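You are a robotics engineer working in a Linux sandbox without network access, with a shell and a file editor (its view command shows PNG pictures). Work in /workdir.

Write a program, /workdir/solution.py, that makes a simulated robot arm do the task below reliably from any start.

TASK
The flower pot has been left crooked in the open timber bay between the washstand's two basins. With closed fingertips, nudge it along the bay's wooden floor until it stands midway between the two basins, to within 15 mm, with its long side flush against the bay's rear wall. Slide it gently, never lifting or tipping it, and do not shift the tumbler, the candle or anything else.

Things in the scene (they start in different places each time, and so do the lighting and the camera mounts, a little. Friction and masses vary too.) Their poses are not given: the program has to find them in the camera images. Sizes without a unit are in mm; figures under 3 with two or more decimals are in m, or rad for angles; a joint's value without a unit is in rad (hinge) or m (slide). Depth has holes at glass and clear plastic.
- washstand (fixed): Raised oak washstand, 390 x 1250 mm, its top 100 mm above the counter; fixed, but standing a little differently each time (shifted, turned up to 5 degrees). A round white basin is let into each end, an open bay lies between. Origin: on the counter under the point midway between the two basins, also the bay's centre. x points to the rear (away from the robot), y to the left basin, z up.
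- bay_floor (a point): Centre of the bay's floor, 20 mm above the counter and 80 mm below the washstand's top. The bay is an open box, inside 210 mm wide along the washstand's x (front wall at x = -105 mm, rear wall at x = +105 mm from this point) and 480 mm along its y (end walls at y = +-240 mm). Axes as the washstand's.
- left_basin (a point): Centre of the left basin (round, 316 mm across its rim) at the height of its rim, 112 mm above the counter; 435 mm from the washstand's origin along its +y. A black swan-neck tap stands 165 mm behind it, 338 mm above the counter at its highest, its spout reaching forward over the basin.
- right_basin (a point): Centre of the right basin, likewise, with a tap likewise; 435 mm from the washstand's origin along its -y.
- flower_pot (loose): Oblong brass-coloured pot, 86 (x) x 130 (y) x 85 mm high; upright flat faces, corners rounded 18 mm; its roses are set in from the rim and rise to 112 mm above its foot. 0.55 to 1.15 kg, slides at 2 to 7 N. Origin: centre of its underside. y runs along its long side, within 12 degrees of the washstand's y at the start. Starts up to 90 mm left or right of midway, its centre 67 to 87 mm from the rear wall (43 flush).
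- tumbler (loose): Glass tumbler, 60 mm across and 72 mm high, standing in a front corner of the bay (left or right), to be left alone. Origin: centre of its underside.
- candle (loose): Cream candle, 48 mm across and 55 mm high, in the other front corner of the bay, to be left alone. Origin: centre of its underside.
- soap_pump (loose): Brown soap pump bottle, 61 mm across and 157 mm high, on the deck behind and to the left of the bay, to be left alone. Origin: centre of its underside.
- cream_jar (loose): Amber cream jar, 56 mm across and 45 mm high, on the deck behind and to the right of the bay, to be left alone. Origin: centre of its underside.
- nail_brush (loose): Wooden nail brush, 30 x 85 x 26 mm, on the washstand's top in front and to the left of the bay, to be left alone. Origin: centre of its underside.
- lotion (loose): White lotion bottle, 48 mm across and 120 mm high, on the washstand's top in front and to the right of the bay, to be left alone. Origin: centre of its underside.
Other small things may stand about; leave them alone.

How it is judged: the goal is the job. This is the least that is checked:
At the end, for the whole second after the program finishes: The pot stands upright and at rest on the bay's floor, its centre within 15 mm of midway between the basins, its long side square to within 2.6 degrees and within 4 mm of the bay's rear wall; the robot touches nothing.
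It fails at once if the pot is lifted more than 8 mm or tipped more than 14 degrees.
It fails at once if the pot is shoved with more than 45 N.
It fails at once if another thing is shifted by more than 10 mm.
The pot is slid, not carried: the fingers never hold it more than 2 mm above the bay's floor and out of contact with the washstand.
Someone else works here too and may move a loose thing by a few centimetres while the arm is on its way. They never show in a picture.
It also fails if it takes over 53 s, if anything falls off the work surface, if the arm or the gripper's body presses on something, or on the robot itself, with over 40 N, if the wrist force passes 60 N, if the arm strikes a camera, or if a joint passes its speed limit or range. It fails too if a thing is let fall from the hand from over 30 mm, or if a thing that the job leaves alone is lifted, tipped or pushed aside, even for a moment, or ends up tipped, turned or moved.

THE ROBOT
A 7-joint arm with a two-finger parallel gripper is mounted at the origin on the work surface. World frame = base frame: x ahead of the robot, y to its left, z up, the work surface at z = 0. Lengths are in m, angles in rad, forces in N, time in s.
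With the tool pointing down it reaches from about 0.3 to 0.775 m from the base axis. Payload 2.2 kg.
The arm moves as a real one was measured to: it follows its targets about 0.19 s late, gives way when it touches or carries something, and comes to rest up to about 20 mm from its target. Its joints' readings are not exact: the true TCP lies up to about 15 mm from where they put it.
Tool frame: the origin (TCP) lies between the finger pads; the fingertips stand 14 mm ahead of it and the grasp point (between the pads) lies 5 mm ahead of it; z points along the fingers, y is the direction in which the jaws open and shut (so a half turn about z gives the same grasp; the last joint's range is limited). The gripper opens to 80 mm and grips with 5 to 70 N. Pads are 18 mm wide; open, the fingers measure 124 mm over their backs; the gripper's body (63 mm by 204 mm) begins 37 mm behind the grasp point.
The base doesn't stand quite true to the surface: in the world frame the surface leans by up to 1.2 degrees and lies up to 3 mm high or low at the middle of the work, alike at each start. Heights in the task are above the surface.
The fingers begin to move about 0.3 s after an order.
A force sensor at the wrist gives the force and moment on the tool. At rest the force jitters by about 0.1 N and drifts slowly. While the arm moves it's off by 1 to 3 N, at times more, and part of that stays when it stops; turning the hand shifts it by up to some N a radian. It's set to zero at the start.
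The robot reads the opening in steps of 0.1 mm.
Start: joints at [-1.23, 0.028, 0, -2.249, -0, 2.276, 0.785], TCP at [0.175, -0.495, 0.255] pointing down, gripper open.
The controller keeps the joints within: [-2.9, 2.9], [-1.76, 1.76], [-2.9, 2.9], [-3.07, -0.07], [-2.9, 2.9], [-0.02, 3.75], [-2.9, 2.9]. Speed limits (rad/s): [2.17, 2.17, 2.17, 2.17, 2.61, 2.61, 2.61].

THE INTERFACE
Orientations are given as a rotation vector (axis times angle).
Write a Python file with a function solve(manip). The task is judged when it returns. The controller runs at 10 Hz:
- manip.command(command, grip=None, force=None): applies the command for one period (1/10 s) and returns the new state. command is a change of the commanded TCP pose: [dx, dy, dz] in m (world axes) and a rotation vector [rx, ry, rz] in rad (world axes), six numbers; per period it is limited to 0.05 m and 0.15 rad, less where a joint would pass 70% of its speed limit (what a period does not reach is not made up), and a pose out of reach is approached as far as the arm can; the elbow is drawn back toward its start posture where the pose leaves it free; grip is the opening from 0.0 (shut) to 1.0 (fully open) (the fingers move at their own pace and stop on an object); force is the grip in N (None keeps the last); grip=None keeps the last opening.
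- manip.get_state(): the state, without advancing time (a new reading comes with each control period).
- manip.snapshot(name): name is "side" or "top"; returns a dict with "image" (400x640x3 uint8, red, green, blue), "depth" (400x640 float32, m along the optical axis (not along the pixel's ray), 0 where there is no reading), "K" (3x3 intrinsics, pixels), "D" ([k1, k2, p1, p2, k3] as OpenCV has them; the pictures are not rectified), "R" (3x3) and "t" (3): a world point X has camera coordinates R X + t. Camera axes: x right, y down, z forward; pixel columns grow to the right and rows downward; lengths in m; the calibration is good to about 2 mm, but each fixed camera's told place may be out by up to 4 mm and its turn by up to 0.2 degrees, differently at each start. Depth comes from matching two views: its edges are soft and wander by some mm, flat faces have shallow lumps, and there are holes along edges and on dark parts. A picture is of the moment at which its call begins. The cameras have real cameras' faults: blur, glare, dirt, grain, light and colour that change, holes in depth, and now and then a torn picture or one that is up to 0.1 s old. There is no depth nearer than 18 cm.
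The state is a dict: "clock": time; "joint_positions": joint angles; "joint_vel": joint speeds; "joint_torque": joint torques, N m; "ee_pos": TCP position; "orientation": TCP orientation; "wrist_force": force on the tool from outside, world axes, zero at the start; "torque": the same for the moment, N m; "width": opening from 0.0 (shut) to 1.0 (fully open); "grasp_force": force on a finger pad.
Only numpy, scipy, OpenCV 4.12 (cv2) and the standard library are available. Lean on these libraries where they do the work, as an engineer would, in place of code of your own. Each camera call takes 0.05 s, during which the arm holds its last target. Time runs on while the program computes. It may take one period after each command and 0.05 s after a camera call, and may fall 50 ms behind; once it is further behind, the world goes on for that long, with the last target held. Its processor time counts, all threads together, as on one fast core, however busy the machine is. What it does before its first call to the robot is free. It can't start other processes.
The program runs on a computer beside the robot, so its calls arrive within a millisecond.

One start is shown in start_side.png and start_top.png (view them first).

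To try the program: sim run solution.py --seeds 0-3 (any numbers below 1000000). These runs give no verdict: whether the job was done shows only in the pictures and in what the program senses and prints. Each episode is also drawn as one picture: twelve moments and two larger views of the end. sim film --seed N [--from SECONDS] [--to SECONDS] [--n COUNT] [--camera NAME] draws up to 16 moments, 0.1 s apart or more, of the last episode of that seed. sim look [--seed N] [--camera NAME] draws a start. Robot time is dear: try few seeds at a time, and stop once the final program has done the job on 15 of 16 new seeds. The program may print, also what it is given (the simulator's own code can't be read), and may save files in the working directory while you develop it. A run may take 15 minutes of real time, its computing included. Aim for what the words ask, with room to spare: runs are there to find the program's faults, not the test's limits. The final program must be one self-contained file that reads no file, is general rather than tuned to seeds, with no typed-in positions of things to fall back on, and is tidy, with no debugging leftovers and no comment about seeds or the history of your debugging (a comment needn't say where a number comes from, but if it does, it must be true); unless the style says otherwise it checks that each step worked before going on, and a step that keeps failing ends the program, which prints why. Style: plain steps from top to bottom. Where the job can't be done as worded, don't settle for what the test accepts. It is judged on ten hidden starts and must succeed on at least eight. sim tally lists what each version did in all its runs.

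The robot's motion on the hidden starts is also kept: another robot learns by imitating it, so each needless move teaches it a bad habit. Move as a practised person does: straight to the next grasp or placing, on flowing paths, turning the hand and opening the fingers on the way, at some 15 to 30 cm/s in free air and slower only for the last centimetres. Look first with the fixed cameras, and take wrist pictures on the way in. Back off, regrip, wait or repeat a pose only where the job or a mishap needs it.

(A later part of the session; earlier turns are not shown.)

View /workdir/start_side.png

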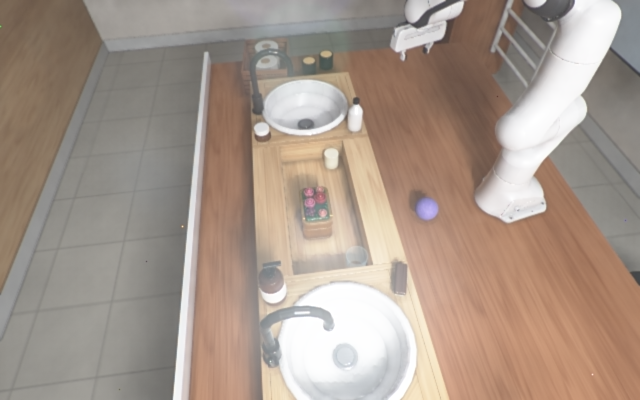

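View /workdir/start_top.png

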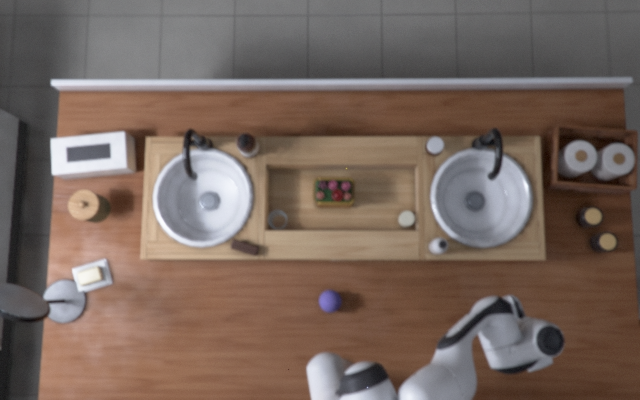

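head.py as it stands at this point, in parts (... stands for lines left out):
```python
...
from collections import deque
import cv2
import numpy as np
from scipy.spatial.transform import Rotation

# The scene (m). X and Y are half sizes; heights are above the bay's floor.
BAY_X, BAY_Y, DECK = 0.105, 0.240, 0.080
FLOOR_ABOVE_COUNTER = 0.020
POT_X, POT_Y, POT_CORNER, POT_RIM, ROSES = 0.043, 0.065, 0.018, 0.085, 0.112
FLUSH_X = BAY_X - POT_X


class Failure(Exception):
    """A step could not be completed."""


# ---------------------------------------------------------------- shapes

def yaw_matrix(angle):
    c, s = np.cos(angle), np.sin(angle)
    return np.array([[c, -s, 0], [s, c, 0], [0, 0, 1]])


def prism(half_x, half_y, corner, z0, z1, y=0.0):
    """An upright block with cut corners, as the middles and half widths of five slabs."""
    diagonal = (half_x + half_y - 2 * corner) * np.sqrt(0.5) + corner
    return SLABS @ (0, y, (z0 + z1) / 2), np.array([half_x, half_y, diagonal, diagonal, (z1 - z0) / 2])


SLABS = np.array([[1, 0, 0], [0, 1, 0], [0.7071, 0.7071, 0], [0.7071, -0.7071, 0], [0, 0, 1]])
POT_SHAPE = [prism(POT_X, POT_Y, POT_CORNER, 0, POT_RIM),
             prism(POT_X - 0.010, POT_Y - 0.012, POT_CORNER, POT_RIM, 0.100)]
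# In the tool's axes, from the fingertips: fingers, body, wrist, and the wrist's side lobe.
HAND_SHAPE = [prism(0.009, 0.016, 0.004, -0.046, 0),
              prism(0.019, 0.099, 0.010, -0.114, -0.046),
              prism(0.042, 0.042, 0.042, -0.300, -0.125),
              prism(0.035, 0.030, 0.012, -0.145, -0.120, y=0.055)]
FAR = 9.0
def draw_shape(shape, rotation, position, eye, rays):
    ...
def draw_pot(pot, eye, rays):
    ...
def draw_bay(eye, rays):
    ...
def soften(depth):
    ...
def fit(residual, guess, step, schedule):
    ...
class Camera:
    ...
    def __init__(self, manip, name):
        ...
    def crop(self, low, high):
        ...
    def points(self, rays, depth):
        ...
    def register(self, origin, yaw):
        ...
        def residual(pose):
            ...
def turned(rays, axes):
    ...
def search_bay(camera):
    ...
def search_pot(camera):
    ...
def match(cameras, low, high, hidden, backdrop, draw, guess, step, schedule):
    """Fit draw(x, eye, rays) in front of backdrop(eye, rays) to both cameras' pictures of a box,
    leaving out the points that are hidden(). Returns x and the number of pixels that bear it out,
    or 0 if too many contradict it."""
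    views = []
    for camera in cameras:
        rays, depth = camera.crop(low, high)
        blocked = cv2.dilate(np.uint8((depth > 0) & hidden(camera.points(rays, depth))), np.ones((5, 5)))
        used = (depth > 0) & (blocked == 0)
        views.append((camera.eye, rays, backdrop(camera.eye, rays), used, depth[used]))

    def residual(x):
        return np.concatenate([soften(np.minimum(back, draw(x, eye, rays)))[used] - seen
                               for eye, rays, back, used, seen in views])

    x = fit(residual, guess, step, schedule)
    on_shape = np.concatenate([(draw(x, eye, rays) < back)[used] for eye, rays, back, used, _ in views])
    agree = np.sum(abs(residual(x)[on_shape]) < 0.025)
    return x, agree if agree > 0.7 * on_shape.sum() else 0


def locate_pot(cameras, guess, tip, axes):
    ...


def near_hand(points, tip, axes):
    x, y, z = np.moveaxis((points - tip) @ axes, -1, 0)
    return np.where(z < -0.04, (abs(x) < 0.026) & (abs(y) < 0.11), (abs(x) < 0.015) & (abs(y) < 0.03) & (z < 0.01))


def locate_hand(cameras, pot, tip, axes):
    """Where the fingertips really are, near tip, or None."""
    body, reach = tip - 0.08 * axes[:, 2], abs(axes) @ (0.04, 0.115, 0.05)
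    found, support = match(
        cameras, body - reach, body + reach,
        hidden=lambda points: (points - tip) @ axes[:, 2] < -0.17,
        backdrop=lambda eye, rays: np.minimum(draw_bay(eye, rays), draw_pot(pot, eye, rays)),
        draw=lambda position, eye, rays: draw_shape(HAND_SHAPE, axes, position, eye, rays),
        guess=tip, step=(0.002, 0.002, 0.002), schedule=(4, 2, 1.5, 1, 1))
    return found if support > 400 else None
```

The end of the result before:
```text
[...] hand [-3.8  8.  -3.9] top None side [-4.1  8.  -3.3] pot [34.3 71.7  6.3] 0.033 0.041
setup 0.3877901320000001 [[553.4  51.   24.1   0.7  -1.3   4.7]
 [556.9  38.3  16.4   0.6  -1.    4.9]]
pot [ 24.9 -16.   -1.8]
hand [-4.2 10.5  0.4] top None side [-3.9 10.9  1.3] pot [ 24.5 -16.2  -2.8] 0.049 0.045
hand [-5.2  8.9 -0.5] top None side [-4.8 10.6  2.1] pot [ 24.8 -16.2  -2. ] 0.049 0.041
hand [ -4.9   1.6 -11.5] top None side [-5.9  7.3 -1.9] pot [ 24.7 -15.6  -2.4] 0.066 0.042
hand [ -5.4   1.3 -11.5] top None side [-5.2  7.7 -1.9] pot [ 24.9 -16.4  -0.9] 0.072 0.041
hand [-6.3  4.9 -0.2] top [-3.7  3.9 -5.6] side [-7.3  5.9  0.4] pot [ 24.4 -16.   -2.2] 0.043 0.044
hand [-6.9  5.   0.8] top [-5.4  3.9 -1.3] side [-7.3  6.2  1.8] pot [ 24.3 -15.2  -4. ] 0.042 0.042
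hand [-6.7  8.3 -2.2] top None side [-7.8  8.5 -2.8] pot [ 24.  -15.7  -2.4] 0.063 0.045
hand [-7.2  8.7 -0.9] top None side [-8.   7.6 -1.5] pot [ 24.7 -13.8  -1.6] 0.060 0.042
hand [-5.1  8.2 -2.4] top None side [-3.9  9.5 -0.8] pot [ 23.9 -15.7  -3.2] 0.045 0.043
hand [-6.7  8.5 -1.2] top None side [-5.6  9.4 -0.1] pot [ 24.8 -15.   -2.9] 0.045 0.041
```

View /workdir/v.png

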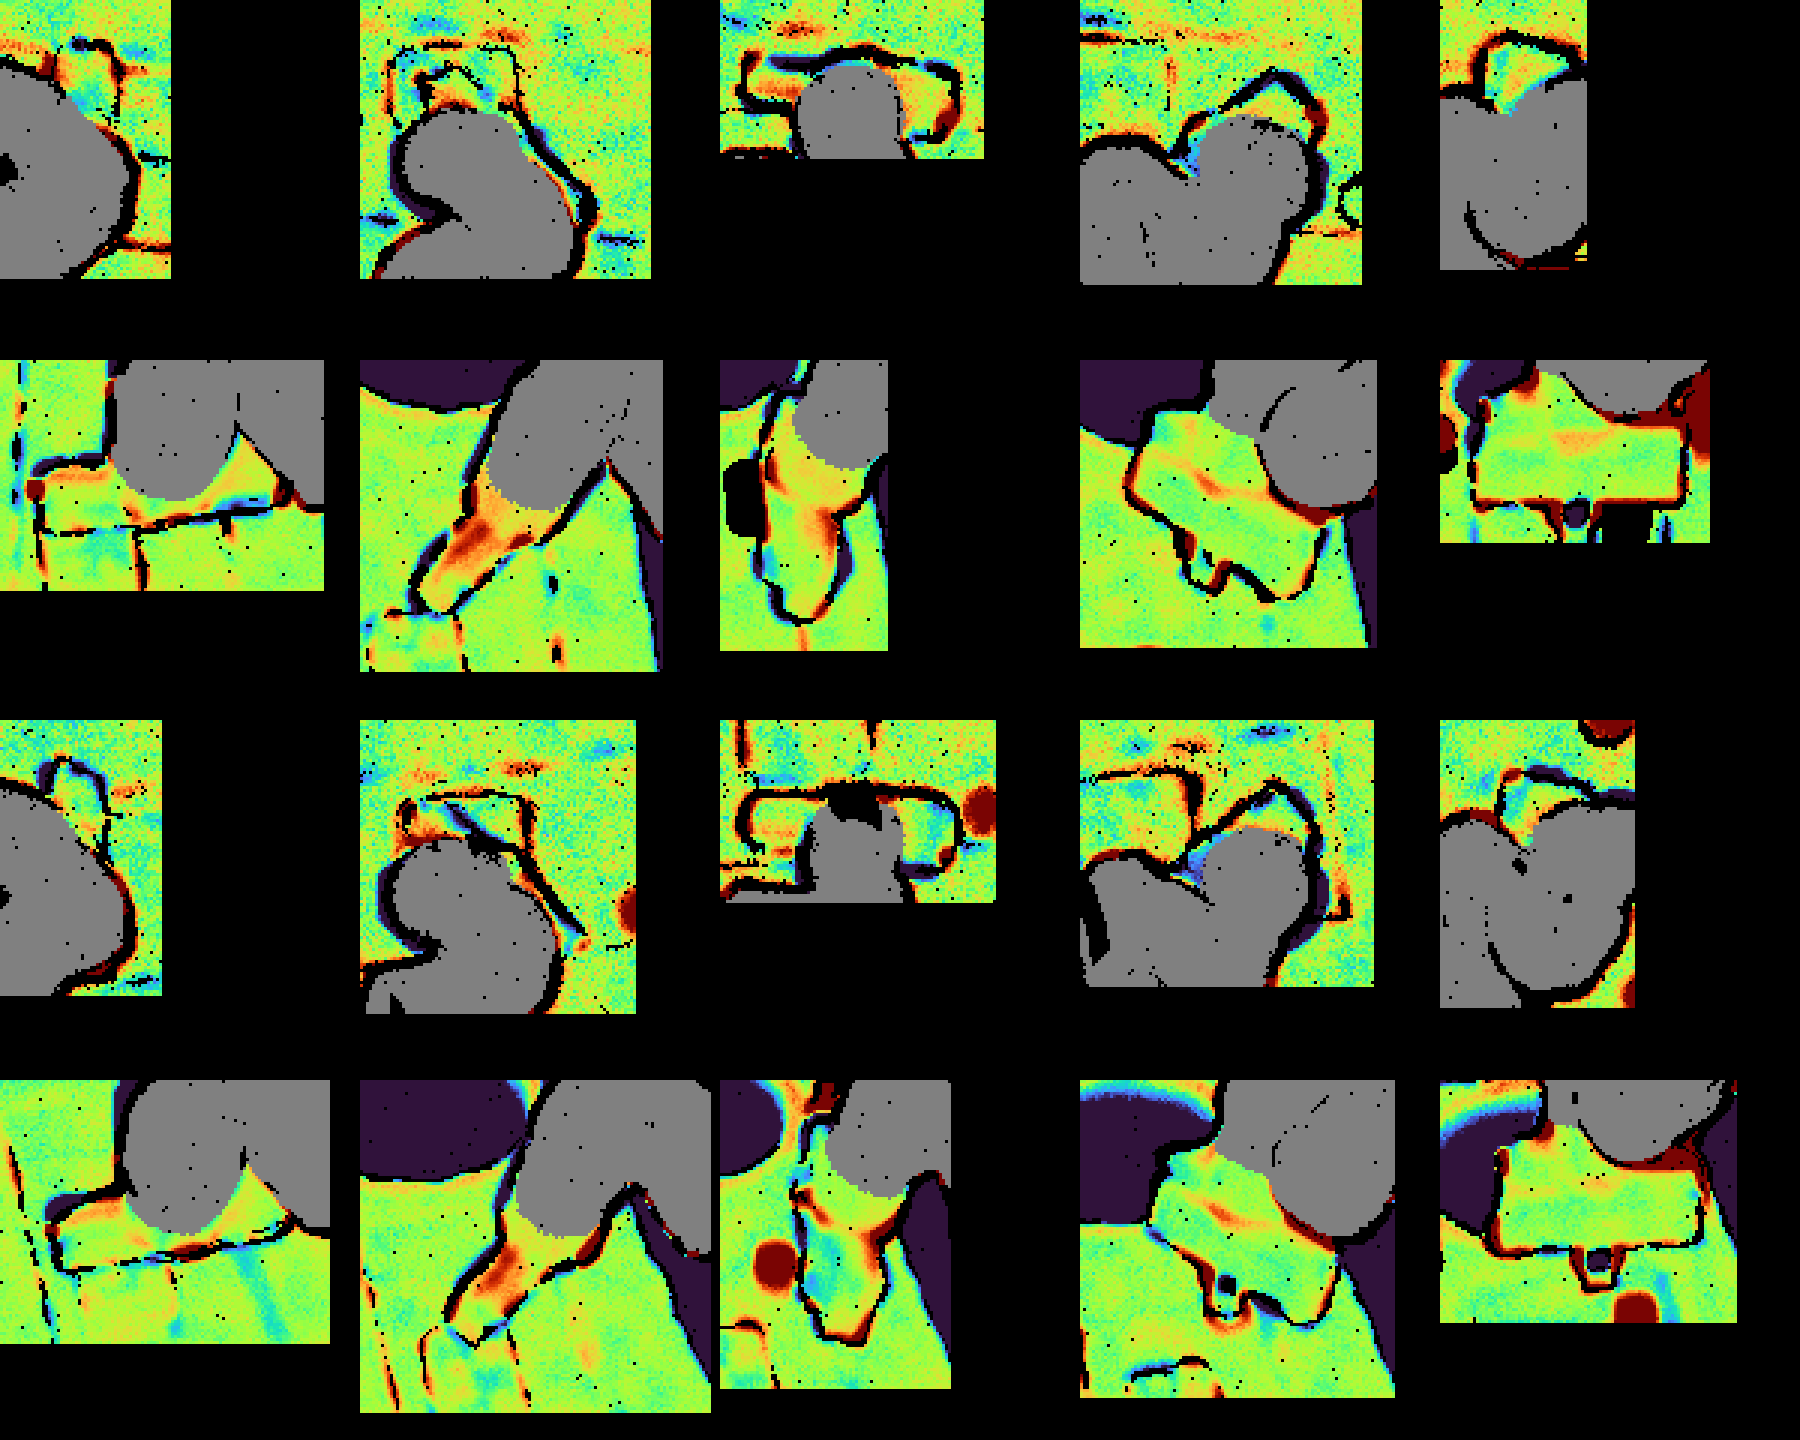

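```bash
cd /workdir; python3 - <<'E'
s=open('head.py').read()
s=s.replace("prism(0.042, 0.042, 0.042, -0.300, -0.125)","prism(0.042, 0.042, 0.042, -0.300, -0.116)")
s=s.replace("""FLUSH_X = BAY_X - POT_X
""","""FLUSH_X = BAY_X - POT_X

# The hand. It leans away from the pot with its flat side to it, so that its body
# stays above the deck and clear of the roses while the fingertips push low down.
TIP_AHEAD, TIP_HALF = 0.014, 0.009
LEAN = np.radians(15)
LEFT, FRONT, RIGHT = 1, 0, -1       # the side of the pot that the fingertips go to

# Heights of the fingertips, and their gap to the pot before a push.
CRUISE_Z = 0.250                    # clears the lotion bottle
HOVER_Z = 0.140                     # clears the roses before the hand has been located
CORNER_Z = 0.078                    # the hand's body clears the roses as it turns
END_PUSH_Z, FRONT_PUSH_Z = 0.060, 0.052
STANDOFF = 0.018

# Speeds (m/s, rad/s) and forces (N).
TRAVEL, NEAR, PUSH, CREEP, TURN = 0.25, 0.14, 0.06, 0.02, 1.2
BUMP_FORCE, SEATED_FORCE, JAM_FORCE = 10.0, 15.0, 22.0

TRIES = 4
""")
s=s.replace("def locate_hand(cameras,","def locate_hand(camera,").replace("        cameras, body - reach","        [camera], body - reach").replace("to both cameras' pictures","to the cameras' pictures")
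s+='''

class Scene:
    """What the fixed cameras know: the bay's place in the world, and the pot's in the bay."""

    def __init__(self, manip):
        self.manip = manip
        self.cameras = self.side, self.top = Camera(manip, "side"), Camera(manip, "top")
        origin, yaw = search_bay(self.top)
        pose = np.mean([camera.register(origin, yaw) for camera in self.cameras], axis=0)
        self.origin, self.axes = pose[:3], Rotation.from_rotvec(pose[3:]).as_matrix()
        self.pot = search_pot(self.top)

    def find_pot(self, arm):
        """Update the pot's pose from the pictures last taken; returns whether it was seen."""
        pot = locate_pot(self.cameras, self.pot, arm.tip(), arm.tool_axes())
        if pot is not None:
            self.pot = pot
        return pot is not None

    def look(self, arm):
        """Take new pictures and update both the hand's error and the pot's pose."""
        for _ in range(TRIES):
            self.side.depth = self.manip.snapshot("side")["depth"]
            tip = locate_hand(self.side, self.pot, arm.tip(), arm.tool_axes())
            if tip is not None:
                arm.seen_at(tip)
            self.top.depth = self.manip.snapshot("top")["depth"]
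            if self.find_pot(arm) and arm.sightings:
                return
            arm.step()
        raise Failure("the cameras cannot make out the pot and the hand")


# ---------------------------------------------------------------- moving

class Arm:
    """Steers the fingertips in the bay frame. A pose is (x, y, z, yaw, lean about x, lean about y).

    The goal runs along straight legs and the arm follows its moving average, so one leg
    flows into the next. A slowly integrated trim takes out what friction leaves behind."""

    PERIOD, LAG, AVERAGE, TRIM_GAIN = 0.1, 0.19, 4, 0.25

    def __init__(self, manip, origin, axes):
        self.manip, self.origin, self.axes = manip, origin, axes
        self.state = manip.get_state()
        self.sent = self.state["ee_pos"], Rotation.from_rotvec(self.state["orientation"])
        self.sightings, self.error, self.trim = [], np.zeros(3), np.zeros(3)
        tool = self.tool_axes()
        self.goal = np.r_[self.tip(), np.arctan2(tool[1, 0], tool[0, 0]), tool[1, 2], -tool[0, 2]]
        self.recent = deque([self.goal] * self.AVERAGE, self.AVERAGE)
        self.asked = deque([self.goal[:3]] * 3, 3)

    def tool_axes(self):
        return self.axes.T @ Rotation.from_rotvec(self.state["orientation"]).as_matrix()

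    def reported_tip(self):
        return (self.state["ee_pos"] - self.origin) @ self.axes + TIP_AHEAD * self.tool_axes()[:, 2]

    def tip(self):
        return self.reported_tip() + self.error

    def force(self):
        return self.state["wrist_force"] @ self.axes

    def seen_at(self, tip):
        self.sightings.append(tip - self.reported_tip())
        self.error = np.median(self.sightings[-3:], axis=0)

    def step(self, trim=(1, 1, 1)):
        """One control period, fingers shut; trim says along which axes errors are taken out."""
        self.recent.append(self.goal)
        pose = np.mean(self.recent, axis=0)
        turn = (Rotation.from_matrix(self.axes) * Rotation.from_rotvec([*pose[4:], 0])
                * Rotation.from_euler("xz", [np.pi, pose[3]]))
        tcp = self.origin + self.axes @ (pose[:3] + self.trim) - turn.apply([0, 0, TIP_AHEAD])
        self.state = self.manip.command(np.r_[tcp - self.sent[0], (turn * self.sent[1].inv()).as_rotvec()], grip=0.0)
        self.sent = tcp, turn
        self.asked.append(pose[:3])
        due = self.asked[0]
        self.trim += self.TRIM_GAIN * np.array(trim) * np.clip(due - self.reported_tip(), -0.01, 0.01)

    def move(self, points, hand, speed, limit=BUMP_FORCE):
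        """Run the goal through the points while turning to hand = (yaw, lean x, lean y).
        Returns False, having stopped, if the wrist force changes by more than the limit."""
        path = np.vstack([self.goal[:3], np.array(points) - self.error])
        along = np.r_[0, np.cumsum(np.linalg.norm(np.diff(path, axis=0), axis=1) + 1e-9)]
        start, calm = self.goal[3:], self.force()
        steps = max(round(max(along[-1] / speed, np.linalg.norm(hand - start) / TURN) / self.PERIOD), 1)
        for share in np.arange(1, steps + 1) / steps:
            position = [np.interp(share * along[-1], along, axis) for axis in path.T]
            self.goal = np.r_[position, start + share * (hand - start)]
            self.step()
            if np.linalg.norm(self.force() - calm) > limit:
                self.halt()
                return False
        return True

    def halt(self):
        """Drop what is left of the path and stay where the fingertips are."""
        self.goal = np.r_[self.reported_tip(), np.mean(self.recent, axis=0)[3:]]
        self.recent.extend([self.goal] * self.AVERAGE)
        self.asked.extend([self.goal[:3]] * 3)

    def arrive(self, axis, within):
        """Let the fingertips catch up with the goal along one axis."""
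        for _ in range(12):
            if abs(self.goal[axis] - self.reported_tip()[axis]) < within:
                break
            self.step()


# ---------------------------------------------------------------- the job

def hand_for(side, arm):
    """Yaw and lean for a push. At either end the yaw is a quarter turn to the left,
    which keeps the last joint in range there and on the way round to the front."""
    if side == FRONT:
        return np.array([np.pi if arm.goal[4] < -LEAN / 2 or arm.goal[3] > 2 else 0, 0, -LEAN])
    return np.array([np.pi / 2, -side * LEAN, 0])


def off_middle(pot):
    """The y at which the pot ends up when squared from the front: that of its front face."""
    return pot[1] - POT_X * np.sin(pot[2])


def side_for(pot):
    return FRONT if abs(off_middle(pot)) < 0.007 else int(np.sign(off_middle(pot)))


def still_suits(side, pot):
    return abs(off_middle(pot)) < 0.011 if side == FRONT else side * off_middle(pot) > 0.003


def squaring_offset(pot):
    """How far along the front face to push, toward the end that lags behind."""
    return np.clip(0.11 * pot[2], -0.022, 0.022)


def entry(side, pot, height=None):
    """Where the fingertips stand just before a push, or that spot at another height."""
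    x, y, yaw = pot
    gap = TIP_HALF + STANDOFF
    if side == FRONT:
        face = pot[:2] + yaw_matrix(yaw)[:2, :2] @ (-POT_X, squaring_offset(pot))
        return np.array([face[0] - gap, face[1], height or FRONT_PUSH_Z])
    return np.array([x, y + side * (POT_Y / np.cos(yaw) + gap), height or END_PUSH_Z])


def come_down(arm, scene, side):
    """Bring the fingertips down beside the pot, looking again on the way in case it has
    been moved. Returns whether they are ready to push from that side."""
    hand = hand_for(side, arm)
    above = entry(side, scene.pot, HOVER_Z + 0.02)
    away = (arm.tip() - above)[:2]
    path = [above]
    if np.linalg.norm(away) > 0.3:
        path.insert(0, np.r_[above[:2] + 0.1 * away / np.linalg.norm(away), CRUISE_Z])
    if not (arm.move(path, hand, TRAVEL) and arm.move([entry(side, scene.pot, HOVER_Z)], hand, PUSH)):
        raise Failure("the hand met something above the bay")
    scene.look(arm)
    if not still_suits(side, scene.pot):
        return False
    if not arm.move([entry(side, scene.pot, ROSES + 0.01), entry(side, scene.pot)], hand, NEAR):
        return False
    scene.look(arm)
    return still_suits(side, scene.pot)


def push_to_middle(arm, scene, side):
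    """Push the pot's end, in line with its centre, until it stands midway."""
    x, _, yaw = scene.pot
    middle = 0.6 * POT_X * np.sin(yaw)      # the flat fingertips take out part of the yaw
    stop = np.array([x, middle + side * (POT_Y + TIP_HALF), END_PUSH_Z])
    moved = arm.move([entry(side, scene.pot), stop], hand_for(side, arm), PUSH, JAM_FORCE)
    if moved:
        arm.arrive(1, 0.002)
    scene.pot = np.array([x, arm.tip()[1] - side * (POT_Y + TIP_HALF), yaw])
    return moved


def go_round(arm, scene, side):
    """Go round the pot's corner from its end to its front. Returns whether it is ready to be pushed home."""
    x, y, _ = scene.pot
    hand = hand_for(FRONT, arm)
    front = entry(FRONT, scene.pot, CORNER_Z)
    path = [(x - 0.01, y + side * (POT_Y + 0.033), CORNER_Z - 0.005),
            (front[0] + 0.015, y + side * (POT_Y + 0.028), CORNER_Z),
            (front[0] - 0.005, y + side * (POT_Y - 0.015), CORNER_Z),
            entry(FRONT, scene.pot)]
    if not arm.move(path, hand, NEAR, JAM_FORCE):
        return False
    scene.look(arm)
    return still_suits(FRONT, scene.pot)


def push_to_wall(arm, scene):
    """Push the pot's front until the rear wall has squared it and pushes back. Returns whether it did."""
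    pot, hand, calm = scene.pot, hand_for(FRONT, arm), arm.force()
    start = entry(FRONT, pot)
    steer = np.clip(-off_middle(pot), *(np.array([-0.25, 0.25]) * max(FLUSH_X - pot[0], 0)))
    home = np.array([FLUSH_X - POT_X - TIP_HALF, start[1] + steer, FRONT_PUSH_Z])
    touch = start + (STANDOFF - 0.005, 0, 0)
    near_home = np.r_[max(home[0] - 0.004, touch[0]), home[1:]]
    arm.move([start, touch, near_home], hand, PUSH, SEATED_FORCE)
    scene.pot = np.array([FLUSH_X, off_middle(pot) + steer, 0])
    for _ in range(round(0.05 / CREEP / arm.PERIOD)):
        if calm[0] - arm.force()[0] > SEATED_FORCE:
            return arm.tip()[0] > home[0] - 0.006
        arm.goal = arm.goal + np.r_[CREEP * arm.PERIOD, np.zeros(5)]
        arm.step(trim=(0, 0, 1))
    return False


def withdraw(arm, scene):
    """Back the fingertips off the pot and up out of the bay, and see how the pot stands."""
    arm.halt()
    tip, hand = arm.tip(), arm.goal[3:]
    back = np.array([hand[2], -hand[1], 0]) / LEAN * STANDOFF
    if tip[2] < ROSES:
        arm.move([tip + back + (0, 0, 0.005), np.r_[(tip + 1.5 * back)[:2], HOVER_Z]], hand, NEAR, np.inf)
        arm.arrive(2, 0.005)
    scene.look(arm)


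def is_placed(pot):
    return abs(pot[1]) < 0.011 and pot[0] > FLUSH_X - 0.005 and abs(pot[2]) < np.radians(5)


def place_pot(manip):
    # 1. Find the bay and the pot.
    scene = Scene(manip)
    arm = Arm(manip, scene.origin, scene.axes)
    if not scene.find_pot(arm):
        raise Failure("the pot does not fit the pictures")

    for _ in range(TRIES):
        # 2. Come down at the pot's outer end, or at its front if it already stands midway.
        side = side_for(scene.pot)
        ready = come_down(arm, scene, side)

        # 3. Slide it to the middle and go round to its front.
        if ready and side != FRONT:
            ready = push_to_middle(arm, scene, side) and go_round(arm, scene, side)

        # 4. Slide it back until it is seated against the rear wall.
        seated = ready and push_to_wall(arm, scene)

        # 5. Leave it and check.
        withdraw(arm, scene)
        x, y, yaw = scene.pot
        print(f"Pot seen {1000 * y:+.0f} mm from midway, {1000 * (FLUSH_X - x):.0f} mm from the wall, "
              f"turned {np.degrees(yaw):+.1f} degrees; {'seated' if seated else 'not seated'}.")
        if seated and is_placed(scene.pot):
            return
    raise Failure(f"the pot is not in place after {TRIES} tries")


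def solve(manip):
    try:
        place_pot(manip)
        print("Done.")
    except Failure as reason:
        print(f"Stopped: {reason}.")
'''
open('solution.py','w').write(s)
E
cat > mkdev.sh <<'E'
cp solution.py dev.py; cat >> dev.py <<'F'

import pickle,time,os
_solve=solve
def solve(manip):
    np.set_printoptions(linewidth=220,suppress=True,precision=1)
    L={'log':[],'looks':[],'first':{'top':[],'side':[]},'ev':[]}; G=globals(); H={}
    class P:
        def command(s,*a,**k): return manip.command(*a,**k)
        def get_state(s): return manip.get_state()
        def snapshot(s,n):
            r=manip.snapshot(n); H[n]=r
            if len(L['first'][n])<3: L['first'][n].append(r)
            return r
    st=Arm.step
    def step(s,*a,**k):
        st(s,*a,**k); L['log'].append((s.state,np.mean(s.recent,0),s.reported_tip(),s.error.copy(),s.trim.copy(),s.force()))
    Arm.step=step
    lk=Scene.look
    def look(s,arm):
        n=len(arm.sightings); H['scene']=s
        try: lk(s,arm)
        finally:
            L['looks'].append((arm.state,H['side'],H['top'],s.pot.copy(),arm.tip()))
            print('  %.1f look pot'%arm.state['clock'],s.pot*[1e3,1e3,57.3],'tip',arm.tip()*1e3,'sight',np.array(arm.sightings[n:]).ravel()*1e3)
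    Scene.look=look
    def wrap(name):
        f=G[name]
        def g(arm,scene,*a):
            if not L['ev']: print('start pot',scene.pot*[1e3,1e3,57.3],'t',manip.get_state()['clock'])
            L['ev'].append((len(L['log']),name)); r=f(arm,scene,*a)
            print('%.1f'%arm.state['clock'],name,a,r,'tip',arm.tip()*1e3,'F',arm.force()); return r
        G[name]=g
    for n in('come_down','push_to_middle','go_round','push_to_wall','withdraw'): wrap(n)
    try: _solve(P())
    finally:
        L['end']={n:[manip.snapshot(n) for i in range(3)] for n in('side','top')}
        fn='data/d_%d.pkl'%(time.time()*1000); print(fn); pickle.dump(L,open(fn,'wb'))
F
E
sh mkdev.sh; sim run dev.py --seeds 0-1
```

```text
seed 0: ran (12.97 s, 0.07 s of it while the program computed)
  peaks (forces smoothed over 0.04 s; joint_speed as a share of its limit): {'wrist_N': 20.06, 'joint_speed': 0.57}
  printed:
    start pot [35.1 73.   5.6] t 0.3667
      3.9 look pot [34.8 73.6  5.9] tip [ 23.3 157.5 165. ] sight [-3.2  5.7 -3.8]
      4.6 look pot [34.3 72.5  4.5] tip [ 35.3 162.1 111.7] sight [-5.7  5.8 -2.3]
    4.6 come_down (1,) True tip [ 35.3 162.1 111.7] F [-0.2 -2.1  0.2]
    6.6 push_to_middle (1,) True tip [30.3 75.4 57.1] F [-1.  -1.2 -1.1]
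      7.9 look pot [25.2  0.1  1.7] tip [-41.8  41.1  76.1] sight [-4.   5.3 -1.4]
    7.9 go_round (1,) True tip [-41.8  41.1  76.1] F [ 0.5 -2.1  1.2]
    10.2 push_to_wall () True tip [12.8  2.8 51.3] F [-14.6  -2.2  12.4]
      11.3 look pot [61.  -3.7  0.7] tip [ -6.8   4.3 139.5] sight [-5.5  4.8 -2.9]
    11.3 withdraw () None tip [ -6.8   4.3 139.5] F [ 0.5 -1.7  1.5]
    Pot seen -4 mm from midway, 1 mm from the wall, turned +0.7 degrees; seated.
    Done.
    data/d_1799218909673.pkl
seed 1: ran (12.02 s, 0.12 s of it while the program computed)
  peaks (forces smoothed over 0.04 s; joint_speed as a share of its limit): {'wrist_N': 20.71, 'joint_speed': 0.58}
  printed:
    start pot [ 25.2 -15.5  -3.3] t 0.4167
      3.2 look pot [ 25.1 -15.3  -3. ] tip [   7.1 -109.4  169.4] sight [-4.1  8.7 -1. ]
      3.9 look pot [ 25.4 -14.8  -1.7] tip [  25.  -108.3  112.4] sight [-4.9  7.9 -2.2]
    3.9 come_down (-1,) True tip [  25.  -108.3  112.4] F [-1.5  1.7 -0.4]
    5.5 push_to_middle (-1,) True tip [ 30.4 -76.1  58.5] F [-0.  -1.3  3.4]
      6.8 look pot [25.1  0.8 -1.2] tip [-50.6 -41.6  78.8] sight [-7.8  6.8 -0.2]
    6.8 go_round (-1,) True tip [-50.6 -41.6  78.8] F [-0.4  1.8 -1.6]
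    9.2 push_to_wall () True tip [16.  -0.6 51.2] F [-15.5   1.7  12.9]
      10.3 look pot [63.4  5.8 -2.1] tip [ -5.1  -3.  140.1] sight [-8.1  6.7  0. ]
    10.3 withdraw () None tip [ -5.1  -3.  140.1] F [1.  0.1 1.1]
    Pot seen +6 mm from midway, -1 mm from the wall, turned -2.1 degrees; seated.
    Done.
    data/d_1799218907824.pkl
seed 0 drawn, picture: /workdir/pics/film_10_0.png
seed 1 drawn, picture: /workdir/pics/film_10_1.png
2 run
```

View /workdir/pics/film_10_0.png

```bash
cd /workdir; cat > lg.py <<'E'
import pickle,sys,numpy as np
np.set_printoptions(linewidth=220,suppress=True,precision=1,formatter={'float':lambda v:'%6.1f'%v})
L=pickle.load(open(sys.argv[1],'rb')); ev=dict(L['ev']); last=None
for i,(s,ref,tip,err,trim,F) in enumerate(L['log']):
    if i in ev: print(ev[i])
    v=0 if last is None else np.linalg.norm(tip-last[0])/(s['clock']-last[1]); last=tip,s['clock']
    if i>=int(sys.argv[2]): print('%5.2f'%s['clock'],(ref[:3]+err)*1e3,(tip+err)*1e3,'trim',trim*1e3,'F',F,'v %3.0f'%(v*1e3),'q',' '.join('%.2f'%q for q in s['joint_positions'][[0,2,6]]))
E
python3 lg.py data/d_1799218909673.pkl 0
```

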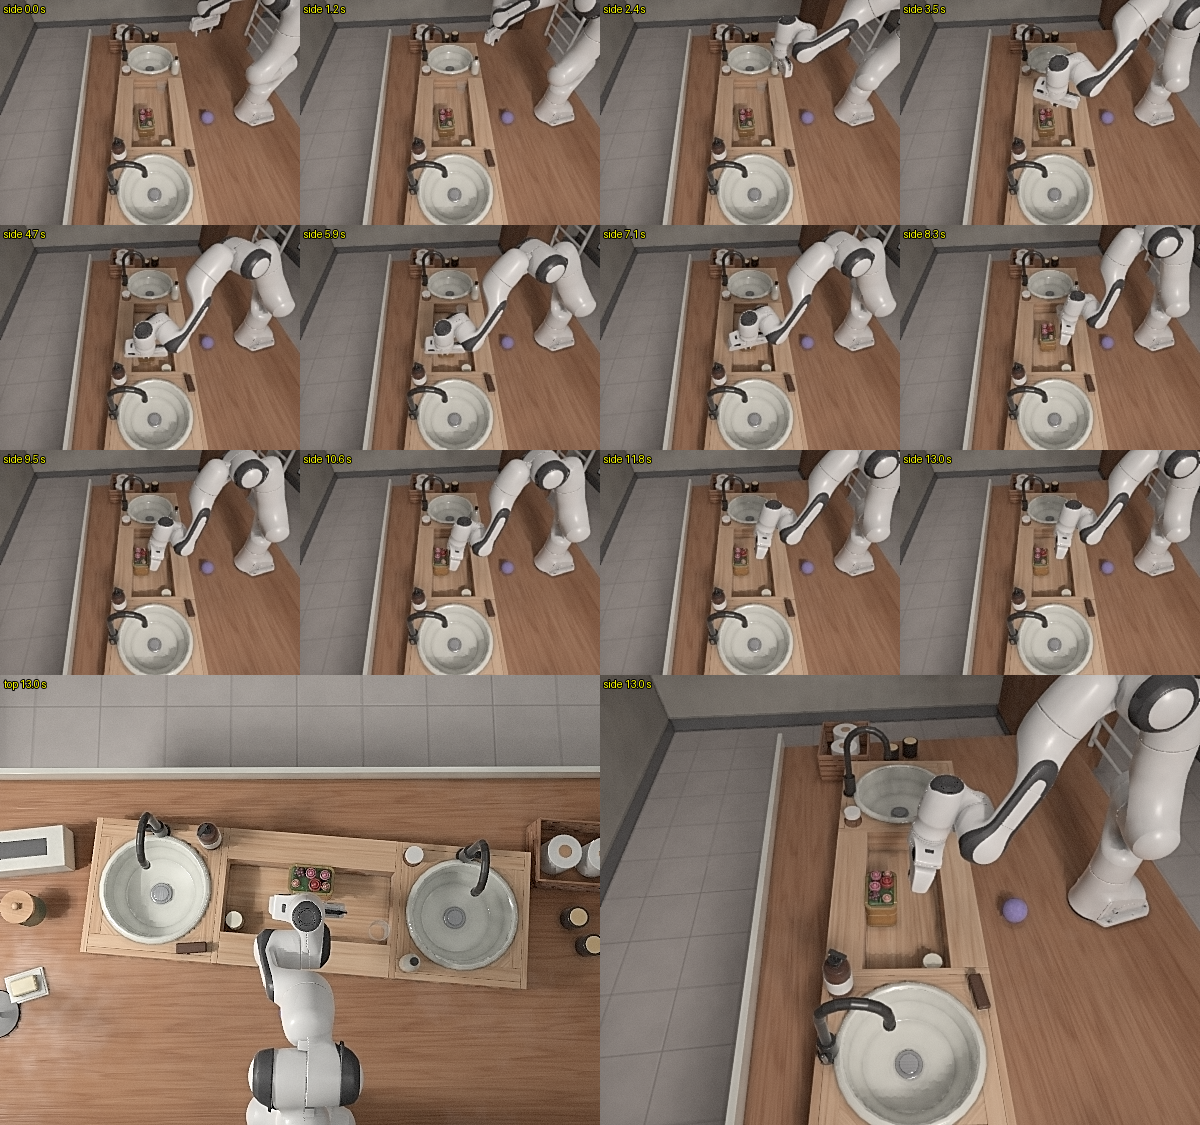

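```text
come_down
 0.47 [-339.6 -498.8  231.4] [-342.6 -504.2  231.3] trim [  -0.0   -0.0    0.0] F [  -0.1   -0.1    0.0] v   0 q -1.23 0.00 0.79
 0.57 [-333.4 -487.8  231.8] [-342.2 -504.0  231.2] trim [  -0.1   -0.1    0.0] F [  -0.6   -0.1   -0.4] v   5 q -1.23 0.00 0.79
 0.67 [-324.1 -471.4  232.3] [-339.0 -501.2  230.0] trim [  -0.3    0.6    0.4] F [  -1.0   -0.4    0.5] v  44 q -1.23 0.01 0.77
 0.77 [-311.8 -449.6  233.0] [-331.5 -492.8  227.6] trim [  -0.7    1.8    1.4] F [  -2.5   -1.5    1.3] v 115 q -1.22 0.02 0.75
 0.87 [-299.5 -427.7  233.7] [-319.5 -478.0  226.1] trim [  -1.9    3.4    3.0] F [  -1.1   -1.7   -1.1] v 192 q -1.20 0.04 0.72
 0.97 [-287.1 -405.8  234.4] [-304.5 -457.3  226.4] trim [  -3.7    5.4    4.6] F [  -1.7   -1.6   -1.4] v 255 q -1.18 0.06 0.69
 1.07 [-274.8 -384.0  235.1] [-289.8 -433.2  228.7] trim [  -6.2    6.7    5.9] F [  -0.6    1.5   -0.2] v 284 q -1.15 0.08 0.66
 1.17 [-262.5 -362.1  235.8] [-277.1 -407.9  232.2] trim [  -8.7    7.3    6.5] F [   0.3   -0.2   -1.0] v 285 q -1.12 0.10 0.62
 1.27 [-250.1 -340.3  236.5] [-266.6 -382.8  235.8] trim [ -10.7    7.0    6.3] F [  -1.1    0.3   -0.1] v 274 q -1.08 0.12 0.59
 1.37 [-237.8 -318.4  237.2] [-257.4 -358.6  238.8] trim [ -12.0    6.1    5.5] F [  -1.1    2.1   -0.9] v 261 q -1.05 0.13 0.56
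 1.47 [-225.5 -296.5  238.0] [-248.7 -335.3  240.8] trim [ -12.3    4.8    4.5] F [  -0.8   -0.1   -0.4] v 250 q -1.01 0.15 0.52
 1.57 [-213.1 -274.7  238.7] [-239.5 -312.8  241.8] trim [ -11.9    3.4    3.3] F [  -1.9   -0.1    0.1] v 243 q -0.97 0.17 0.49
 1.67 [-200.8 -252.8  239.4] [-229.3 -290.9  242.1] trim [ -11.0    2.0    2.3] F [  -0.4   -1.0    0.2] v 241 q -0.93 0.18 0.47
 1.77 [-188.5 -231.0  240.1] [-218.2 -269.4  241.9] trim [  -9.7    0.7    1.5] F [  -1.9    1.4   -1.0] v 243 q -0.89 0.20 0.44
 1.87 [-176.1 -209.1  240.8] [-206.1 -247.9  241.6] trim [  -8.4   -0.5    0.9] F [  -0.6   -0.6   -0.1] v 246 q -0.84 0.22 0.42
 1.97 [-163.8 -187.2  241.5] [-193.5 -226.4  241.2] trim [  -7.1   -1.7    0.6] F [   0.2   -1.5   -0.2] v 249 q -0.80 0.24 0.39
 2.07 [-151.5 -165.4  242.2] [-181.8 -204.5  240.4] trim [  -5.7   -2.8    0.7] F [  -0.8   -1.4   -0.6] v 249 q -0.76 0.26 0.37
 2.17 [-139.1 -143.5  242.9] [-171.4 -182.4  240.0] trim [  -3.8   -4.0    1.1] F [  -2.1   -0.7   -1.1] v 244 q -0.72 0.28 0.35
 2.27 [-126.8 -121.7  243.6] [-160.8 -161.1  241.5] trim [  -1.5   -5.1    1.3] F [  -1.8   -0.0    0.5] v 238 q -0.68 0.30 0.33
 2.37 [-114.5  -99.8  244.3] [-148.7 -140.4  244.0] trim [   0.9   -5.9    1.0] F [  -2.3   -0.8   -0.5] v 241 q -0.64 0.32 0.31
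 2.47 [-102.1  -77.9  245.0] [-135.3 -120.0  246.3] trim [   3.0   -6.3    0.3] F [  -1.7   -0.5    0.2] v 245 q -0.60 0.34 0.30
 2.57 [ -89.8  -56.1  245.7] [-120.9  -99.6  247.6] trim [   4.6   -6.3   -0.5] F [  -1.5   -1.5    0.7] v 250 q -0.56 0.35 0.28
 2.67 [ -77.5  -34.2  246.4] [-106.1  -78.9  247.9] trim [   5.6   -6.1   -1.3] F [  -1.4   -1.1   -0.4] v 254 q -0.53 0.37 0.26
 2.77 [ -65.1  -12.4  247.1] [ -92.1  -57.7  247.5] trim [   6.1   -5.7   -1.7] F [  -0.3    0.5   -1.6] v 254 q -0.50 0.39 0.25
 2.87 [ -52.8    9.5  247.8] [ -78.6  -36.2  247.1] trim [   6.4   -5.2   -1.9] F [  -1.1   -2.4    0.3] v 254 q -0.46 0.40 0.23
 2.97 [ -40.5   31.4  248.5] [ -65.6  -14.3  247.0] trim [   6.6   -4.7   -1.9] F [  -0.8   -1.0    0.7] v 254 q -0.43 0.41 0.21
 3.07 [ -28.4   52.7  247.6] [ -53.1    7.8  247.2] trim [   6.6   -4.3   -1.7] F [  -1.6   -0.9    0.3] v 254 q -0.39 0.42 0.18
 3.17 [ -17.2   72.7  242.4] [ -41.0   29.8  247.5] trim [   6.8   -3.9   -1.5] F [  -1.9   -1.9   -0.7] v 251 q -0.36 0.43 0.16
 3.27 [  -6.7   91.2  232.8] [ -29.4   51.1  246.5] trim [   7.0   -3.5   -1.2] F [  -0.7   -1.8    1.4] v 243 q -0.32 0.44 0.13
 3.37 [   3.0  108.4  218.8] [ -18.4   71.2  242.1] trim [   7.3   -3.1   -1.1] F [  -1.1   -2.9    0.5] v 233 q -0.28 0.44 0.10
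 3.47 [  12.1  124.7  202.0] [  -8.2   90.1  233.3] trim [   7.7   -2.8   -1.3] F [  -1.2   -1.9    0.8] v 232 q -0.24 0.44 0.07
 3.57 [  21.3  140.9  185.2] [   1.2  108.2  220.0] trim [   8.1   -2.8   -1.6] F [  -0.9   -3.5    0.4] v 243 q -0.21 0.44 0.04
 3.67 [  28.2  153.1  170.9] [  10.3  125.0  203.5] trim [   8.6   -2.9   -1.9] F [  -1.7   -2.1   -0.1] v 252 q -0.17 0.43 -0.00
 3.77 [  32.8  161.2  159.2] [  19.0  140.0  185.8] trim [   9.2   -2.6   -2.1] F [  -0.5   -2.3    0.6] v 248 q -0.14 0.41 -0.04
 3.87 [  35.1  165.3  150.0] [  26.4  151.7  168.8] trim [   9.6   -2.3   -1.6] F [   0.1   -1.2   -0.6] v 220 q -0.10 0.40 -0.07
 4.07 [  32.5  170.0  138.2] [  32.5  169.5  140.5] trim [   8.9   -2.9    0.9] F [  -0.6   -2.0    0.4] v 144 q -0.05 0.36 -0.11
 4.17 [  33.2  168.7  128.7] [  34.8  170.1  135.3] trim [   8.1   -2.7    3.4] F [  -0.8   -2.4    0.0] v  57 q -0.04 0.35 -0.11
 4.27 [  33.9  167.4  117.7] [  35.9  167.4  131.6] trim [   7.3   -2.1    5.1] F [  -0.4   -2.6    0.5] v  47 q -0.02 0.33 -0.12
 4.37 [  34.7  166.1  105.1] [  35.8  164.0  127.1] trim [   6.6   -0.9    5.5] F [  -1.5   -2.3   -0.0] v  57 q -0.01 0.31 -0.12
 4.47 [  34.8  165.9   92.2] [  36.1  162.2  120.5] trim [   6.1    0.4    4.7] F [  -0.9   -1.8    0.2] v  68 q 0.01 0.29 -0.12
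 4.57 [  34.8  165.9   79.3] [  36.6  162.1  110.9] trim [   5.6    1.4    3.3] F [  -0.2   -2.1    0.2] v  96 q 0.03 0.27 -0.12
push_to_middle
 4.77 [  33.7  164.5   70.2] [  33.8  163.8   87.6] trim [   5.6    1.9    4.6] F [  -1.6   -3.2   -0.2] v 121 q 0.06 0.23 -0.12
 4.87 [  33.9  161.6   63.6] [  33.2  164.2   79.5] trim [   5.7    2.4    4.8] F [  -0.7   -2.5    0.2] v  82 q 0.07 0.22 -0.12
 4.97 [  34.1  157.2   60.2] [  33.6  163.0   72.8] trim [   5.7    2.8    4.1] F [  -0.7   -2.1    0.4] v  68 q 0.08 0.21 -0.12
 5.07 [  34.3  151.3   60.0] [  34.6  160.2   67.6] trim [   5.5    3.1    3.1] F [  -0.7   -2.5   -0.8] v  59 q 0.09 0.19 -0.12
 5.17 [  34.3  145.3   60.0] [  36.1  156.3   64.4] trim [   5.0    3.4    2.1] F [  -1.4   -3.2   -0.6] v  53 q 0.10 0.17 -0.12
 5.27 [  34.3  139.3   60.0] [  38.0  151.5   63.0] trim [   4.1    3.3    1.3] F [  -0.4   -2.8    0.1] v  53 q 0.10 0.16 -0.13
 5.37 [  34.3  133.2   60.0] [  40.1  147.1   62.5] trim [   2.7    2.9    0.7] F [  -1.4   -0.4    2.2] v  49 q 0.11 0.15 -0.14
 5.47 [  34.3  127.2   60.0] [  41.9  144.5   62.2] trim [   0.8    1.6    0.1] F [  -1.2    0.4    2.7] v  32 q 0.11 0.13 -0.15
 5.57 [  34.3  121.2   60.0] [  42.9  141.3   61.0] trim [  -1.3   -0.5   -0.1] F [  -0.9    0.5    3.4] v  35 q 0.12 0.12 -0.16
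 5.67 [  34.3  115.2   60.0] [  43.2  136.5   59.2] trim [  -3.5   -2.8    0.1] F [   0.2    1.2    3.6] v  52 q 0.12 0.11 -0.17
 5.77 [  34.3  109.1   60.0] [  42.6  129.7   57.6] trim [  -5.6   -4.9    0.7] F [  -0.0    0.6    3.1] v  70 q 0.12 0.10 -0.18
 5.87 [  34.3  103.1   60.0] [  41.4  121.3   56.8] trim [  -7.4   -6.4    1.5] F [  -0.0   -0.0    3.2] v  85 q 0.12 0.08 -0.19
 5.97 [  34.3   97.1   60.0] [  39.8  112.5   56.8] trim [  -8.7   -7.3    2.3] F [   0.5    0.4    3.1] v  90 q 0.12 0.07 -0.20
 6.07 [  34.3   91.1   60.0] [  37.6  103.8   56.8] trim [  -9.6   -7.4    3.1] F [  -0.4    0.7    2.0] v  90 q 0.12 0.05 -0.21
 6.17 [  34.3   85.1   60.0] [  35.4   95.8   56.9] trim [  -9.8   -7.1    3.9] F [  -0.8   -0.4    1.6] v  83 q 0.12 0.04 -0.23
 6.27 [  34.3   80.5   60.0] [  33.5   88.7   56.9] trim [  -9.6   -6.5    4.6] F [  -1.2   -0.8    0.5] v  74 q 0.12 0.03 -0.24
 6.37 [  34.3   77.5   60.0] [  31.9   82.7   57.0] trim [  -9.0   -5.9    5.4] F [  -0.7   -0.9   -0.1] v  62 q 0.12 0.02 -0.25
 6.47 [  34.3   76.0   60.0] [  30.8   78.2   57.0] trim [  -8.1   -5.4    6.2] F [  -1.0   -0.9   -0.4] v  46 q 0.12 0.01 -0.26
 6.57 [  34.3   76.0   60.0] [  30.3   75.4   57.1] trim [  -7.1   -4.8    6.9] F [  -1.0   -1.2   -1.1] v  28 q 0.12 0.01 -0.26
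go_round
 6.67 [  33.2   78.8   61.5] [  30.3   74.2   57.3] trim [  -6.1   -4.3    7.6] F [  -0.4   -0.8   -1.2] v  12 q 0.12 0.00 -0.27
 6.77 [  30.8   84.2   64.6] [  30.4   74.4   57.9] trim [  -5.1   -3.9    8.1] F [  -1.0   -2.5   -0.5] v   7 q 0.12 0.00 -0.28
 6.87 [  25.4   89.8   68.1] [  31.2   75.8   60.3] trim [  -4.6   -3.2    8.4] F [  -0.5   -2.3    0.8] v  29 q 0.12 0.00 -0.32
 6.97 [  16.8   94.9   72.1] [  31.2   79.4   63.9] trim [  -4.7   -2.0    8.6] F [  -0.2   -2.8    0.3] v  51 q 0.12 0.01 -0.38
 7.07 [   5.9   97.0   74.8] [  28.2   85.8   67.7] trim [  -5.4   -1.0    8.7] F [  -0.3   -2.7    0.8] v  80 q 0.12 0.01 -0.46
 7.17 [  -6.2   94.8   76.3] [  21.4   93.4   71.0] trim [  -6.6   -0.6    8.9] F [   0.2   -0.5    2.1] v 107 q 0.12 0.02 -0.56
 7.27 [ -16.7   89.5   77.2] [  11.1   98.6   73.5] trim [  -7.9   -1.1    9.3] F [  -0.7   -0.8    0.1] v 117 q 0.11 0.04 -0.66
 7.37 [ -25.3   81.6   77.8] [  -0.7   98.5   75.0] trim [  -9.2   -2.0    9.6] F [   0.5   -1.3    0.5] v 120 q 0.10 0.05 -0.78
 7.47 [ -32.1   71.0   78.0] [ -12.3   92.7   76.2] trim [ -10.4   -2.8    9.8] F [  -0.9   -0.7    0.1] v 130 q 0.07 0.06 -0.90
 7.57 [ -36.2   59.0   76.5] [ -22.5   82.3   77.3] trim [ -11.1   -3.0   10.0] F [   0.2   -1.4   -0.8] v 146 q 0.04 0.07 -1.04
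 7.67 [ -38.6   47.1   73.4] [ -31.0   68.9   77.9] trim [ -11.3   -2.4   10.0] F [  -1.1   -2.0   -0.8] v 159 q 0.00 0.08 -1.18
 7.77 [ -39.2   35.4   68.5] [ -37.6   54.5   77.4] trim [ -11.0   -1.3    9.8] F [  -0.6   -1.8    0.5] v 158 q -0.04 0.09 -1.33
 7.87 [ -38.1   23.9   62.0] [ -42.3   41.1   75.3] trim [ -10.1    0.2    9.3] F [   0.5   -2.1    1.2] v 144 q -0.09 0.10 -1.48
push_to_wall
 8.07 [ -38.1   14.5   57.7] [ -47.8   19.3   70.7] trim [  -7.8    2.7    8.9] F [  -0.2   -2.3   -0.2] v 116 q -0.17 0.12 -1.71
 8.17 [ -39.2    7.6   54.1] [ -48.6   15.1   69.7] trim [  -5.3    4.9    7.2] F [  -0.1   -2.1    0.6] v  43 q -0.19 0.13 -1.78
 8.27 [ -39.1    3.6   52.3] [ -48.5   12.2   67.6] trim [  -2.8    5.4    4.7] F [   0.9   -1.7    0.2] v  36 q -0.21 0.14 -1.86
 8.37 [ -37.9    2.5   52.1] [ -48.0    8.6   64.1] trim [  -0.6    5.2    2.2] F [   0.6   -3.0    0.1] v  50 q -0.22 0.14 -1.91
 8.47 [ -33.7    2.1   52.0] [ -48.2    6.6   60.0] trim [   1.7    4.5    0.3] F [   0.3   -2.5    0.0] v  46 q -0.23 0.14 -1.95
 8.57 [ -27.6    2.2   52.0] [ -47.4    6.8   56.7] trim [   4.1    3.4   -0.9] F [   0.6   -1.5   -0.4] v  34 q -0.23 0.14 -1.96
 8.67 [ -21.5    2.3   52.0] [ -42.7    6.9   55.2] trim [   6.3    2.2   -1.7] F [   0.4   -2.5   -0.6] v  50 q -0.23 0.14 -1.97
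 8.77 [ -15.4    2.5   52.0] [ -34.9    6.4   54.6] trim [   8.2    1.1   -2.3] F [   1.7   -1.6   -0.1] v  79 q -0.23 0.14 -1.98
 8.87 [  -9.3    2.7   52.0] [ -25.9    5.6   54.0] trim [   9.3    0.3   -2.8] F [  -8.8   -0.8    5.7] v  90 q -0.23 0.14 -2.00
 8.97 [  -3.2    2.9   52.0] [ -18.6    4.8   53.2] trim [  10.1   -0.2   -3.1] F [  -2.4   -2.3    3.4] v  74 q -0.23 0.14 -2.01
 9.07 [   1.9    3.0   52.0] [ -11.0    3.7   53.2] trim [  10.1   -0.2   -3.4] F [  -2.2   -1.9    3.0] v  76 q -0.23 0.14 -2.03
 9.17 [   6.0    3.1   52.0] [  -4.0    2.4   53.0] trim [  10.1   -0.2   -3.7] F [  -1.4   -1.6    2.6] v  71 q -0.23 0.14 -2.04
 9.27 [   9.0    3.2   52.0] [   2.0    1.8   52.7] trim [  10.1   -0.2   -3.8] F [  -1.0   -1.7    2.9] v  60 q -0.23 0.14 -2.05
 9.37 [  11.0    3.2   52.0] [   6.5    1.9   52.1] trim [  10.1   -0.2   -3.9] F [  -1.3   -1.7    2.6] v  46 q -0.23 0.14 -2.06
 9.47 [  13.0    3.2   52.0] [   9.8    2.4   51.6] trim [  10.1   -0.2   -3.8] F [  -1.4   -2.4    2.9] v  34 q -0.22 0.14 -2.07
 9.57 [  15.0    3.2   52.0] [  12.3    2.9   51.3] trim [  10.1   -0.2   -3.6] F [  -3.1   -2.0    4.3] v  25 q -0.22 0.14 -2.08
 9.67 [  17.0    3.2   52.0] [  12.5    2.9   51.1] trim [  10.1   -0.2   -3.4] F [  -8.7   -2.8    9.9] v   3 q -0.22 0.14 -2.08
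 9.77 [  19.0    3.2   52.0] [  12.6    2.9   51.1] trim [  10.1   -0.2   -3.1] F [ -10.1   -2.5   10.7] v   1 q -0.22 0.13 -2.09
 9.87 [  21.0    3.2   52.0] [  12.6    2.8   51.1] trim [  10.1   -0.2   -2.9] F [ -11.1   -2.6   11.1] v   1 q -0.21 0.13 -2.10
 9.97 [  23.0    3.2   52.0] [  12.7    2.8   51.2] trim [  10.1   -0.2   -2.7] F [ -12.6   -2.7   11.5] v   1 q -0.21 0.13 -2.11
10.07 [  25.0    3.2   52.0] [  12.7    2.8   51.3] trim [  10.1   -0.2   -2.5] F [ -13.4   -2.5   12.0] v   1 q -0.20 0.13 -2.11
10.17 [  27.0    3.2   52.0] [  12.8    2.8   51.3] trim [  10.1   -0.2   -2.4] F [ -14.6   -2.2   12.4] v   1 q -0.20 0.12 -2.12
withdraw
10.27 [   9.2    2.8   52.3] [  12.7    2.8   51.4] trim [  10.1   -0.2   -2.4] F [ -13.7   -2.6   11.7] v   0 q -0.20 0.12 -2.13
10.37 [   4.4    2.8   56.2] [  12.5    2.8   51.3] trim [  10.1   -0.2   -2.4] F [  -6.7   -2.2    7.9] v   3 q -0.19 0.12 -2.13
10.47 [  -0.8    2.8   63.8] [  12.3    2.8   51.4] trim [   9.4   -0.2   -2.1] F [  -2.8   -1.9    4.5] v   2 q -0.18 0.11 -2.13
10.57 [  -6.3    2.8   75.0] [  12.0    2.8   51.7] trim [   7.5   -0.2   -1.0] F [   0.3   -2.1    0.0] v   5 q -0.18 0.11 -2.14
10.67 [  -8.7    2.8   88.9] [  11.3    2.4   54.3] trim [   5.0   -0.1    1.4] F [   1.7   -2.1    0.1] v  27 q -0.18 0.11 -2.15
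10.77 [ -10.3    2.8  103.5] [  10.6    1.6   62.1] trim [   2.5    0.2    3.9] F [   0.2   -2.6   -0.3] v  79 q -0.18 0.11 -2.16
10.87 [ -11.9    2.8  118.1] [   9.5    1.7   75.4] trim [  -0.0    0.4    6.4] F [   0.1   -3.0   -0.6] v 133 q -0.18 0.12 -2.17
10.97 [ -13.1    2.8  129.0] [   7.0    3.0   92.4] trim [  -2.5    0.4    8.9] F [   1.4   -1.5   -0.5] v 173 q -0.18 0.12 -2.19
11.07 [ -13.9    2.8  136.3] [   3.7    4.4  111.0] trim [  -5.0   -0.0   10.6] F [   1.7   -1.7   -0.3] v 189 q -0.19 0.13 -2.21
11.17 [ -14.2    2.8  140.0] [  -0.5    5.0  127.6] trim [  -7.5   -0.6   11.0] F [  -0.3   -1.3    0.4] v 171 q -0.19 0.14 -2.22
11.27 [ -14.2    2.8  140.0] [  -5.3    4.7  139.5] trim [  -9.7   -1.1   10.2] F [   0.5   -1.7    1.5] v 129 q -0.19 0.14 -2.23
```

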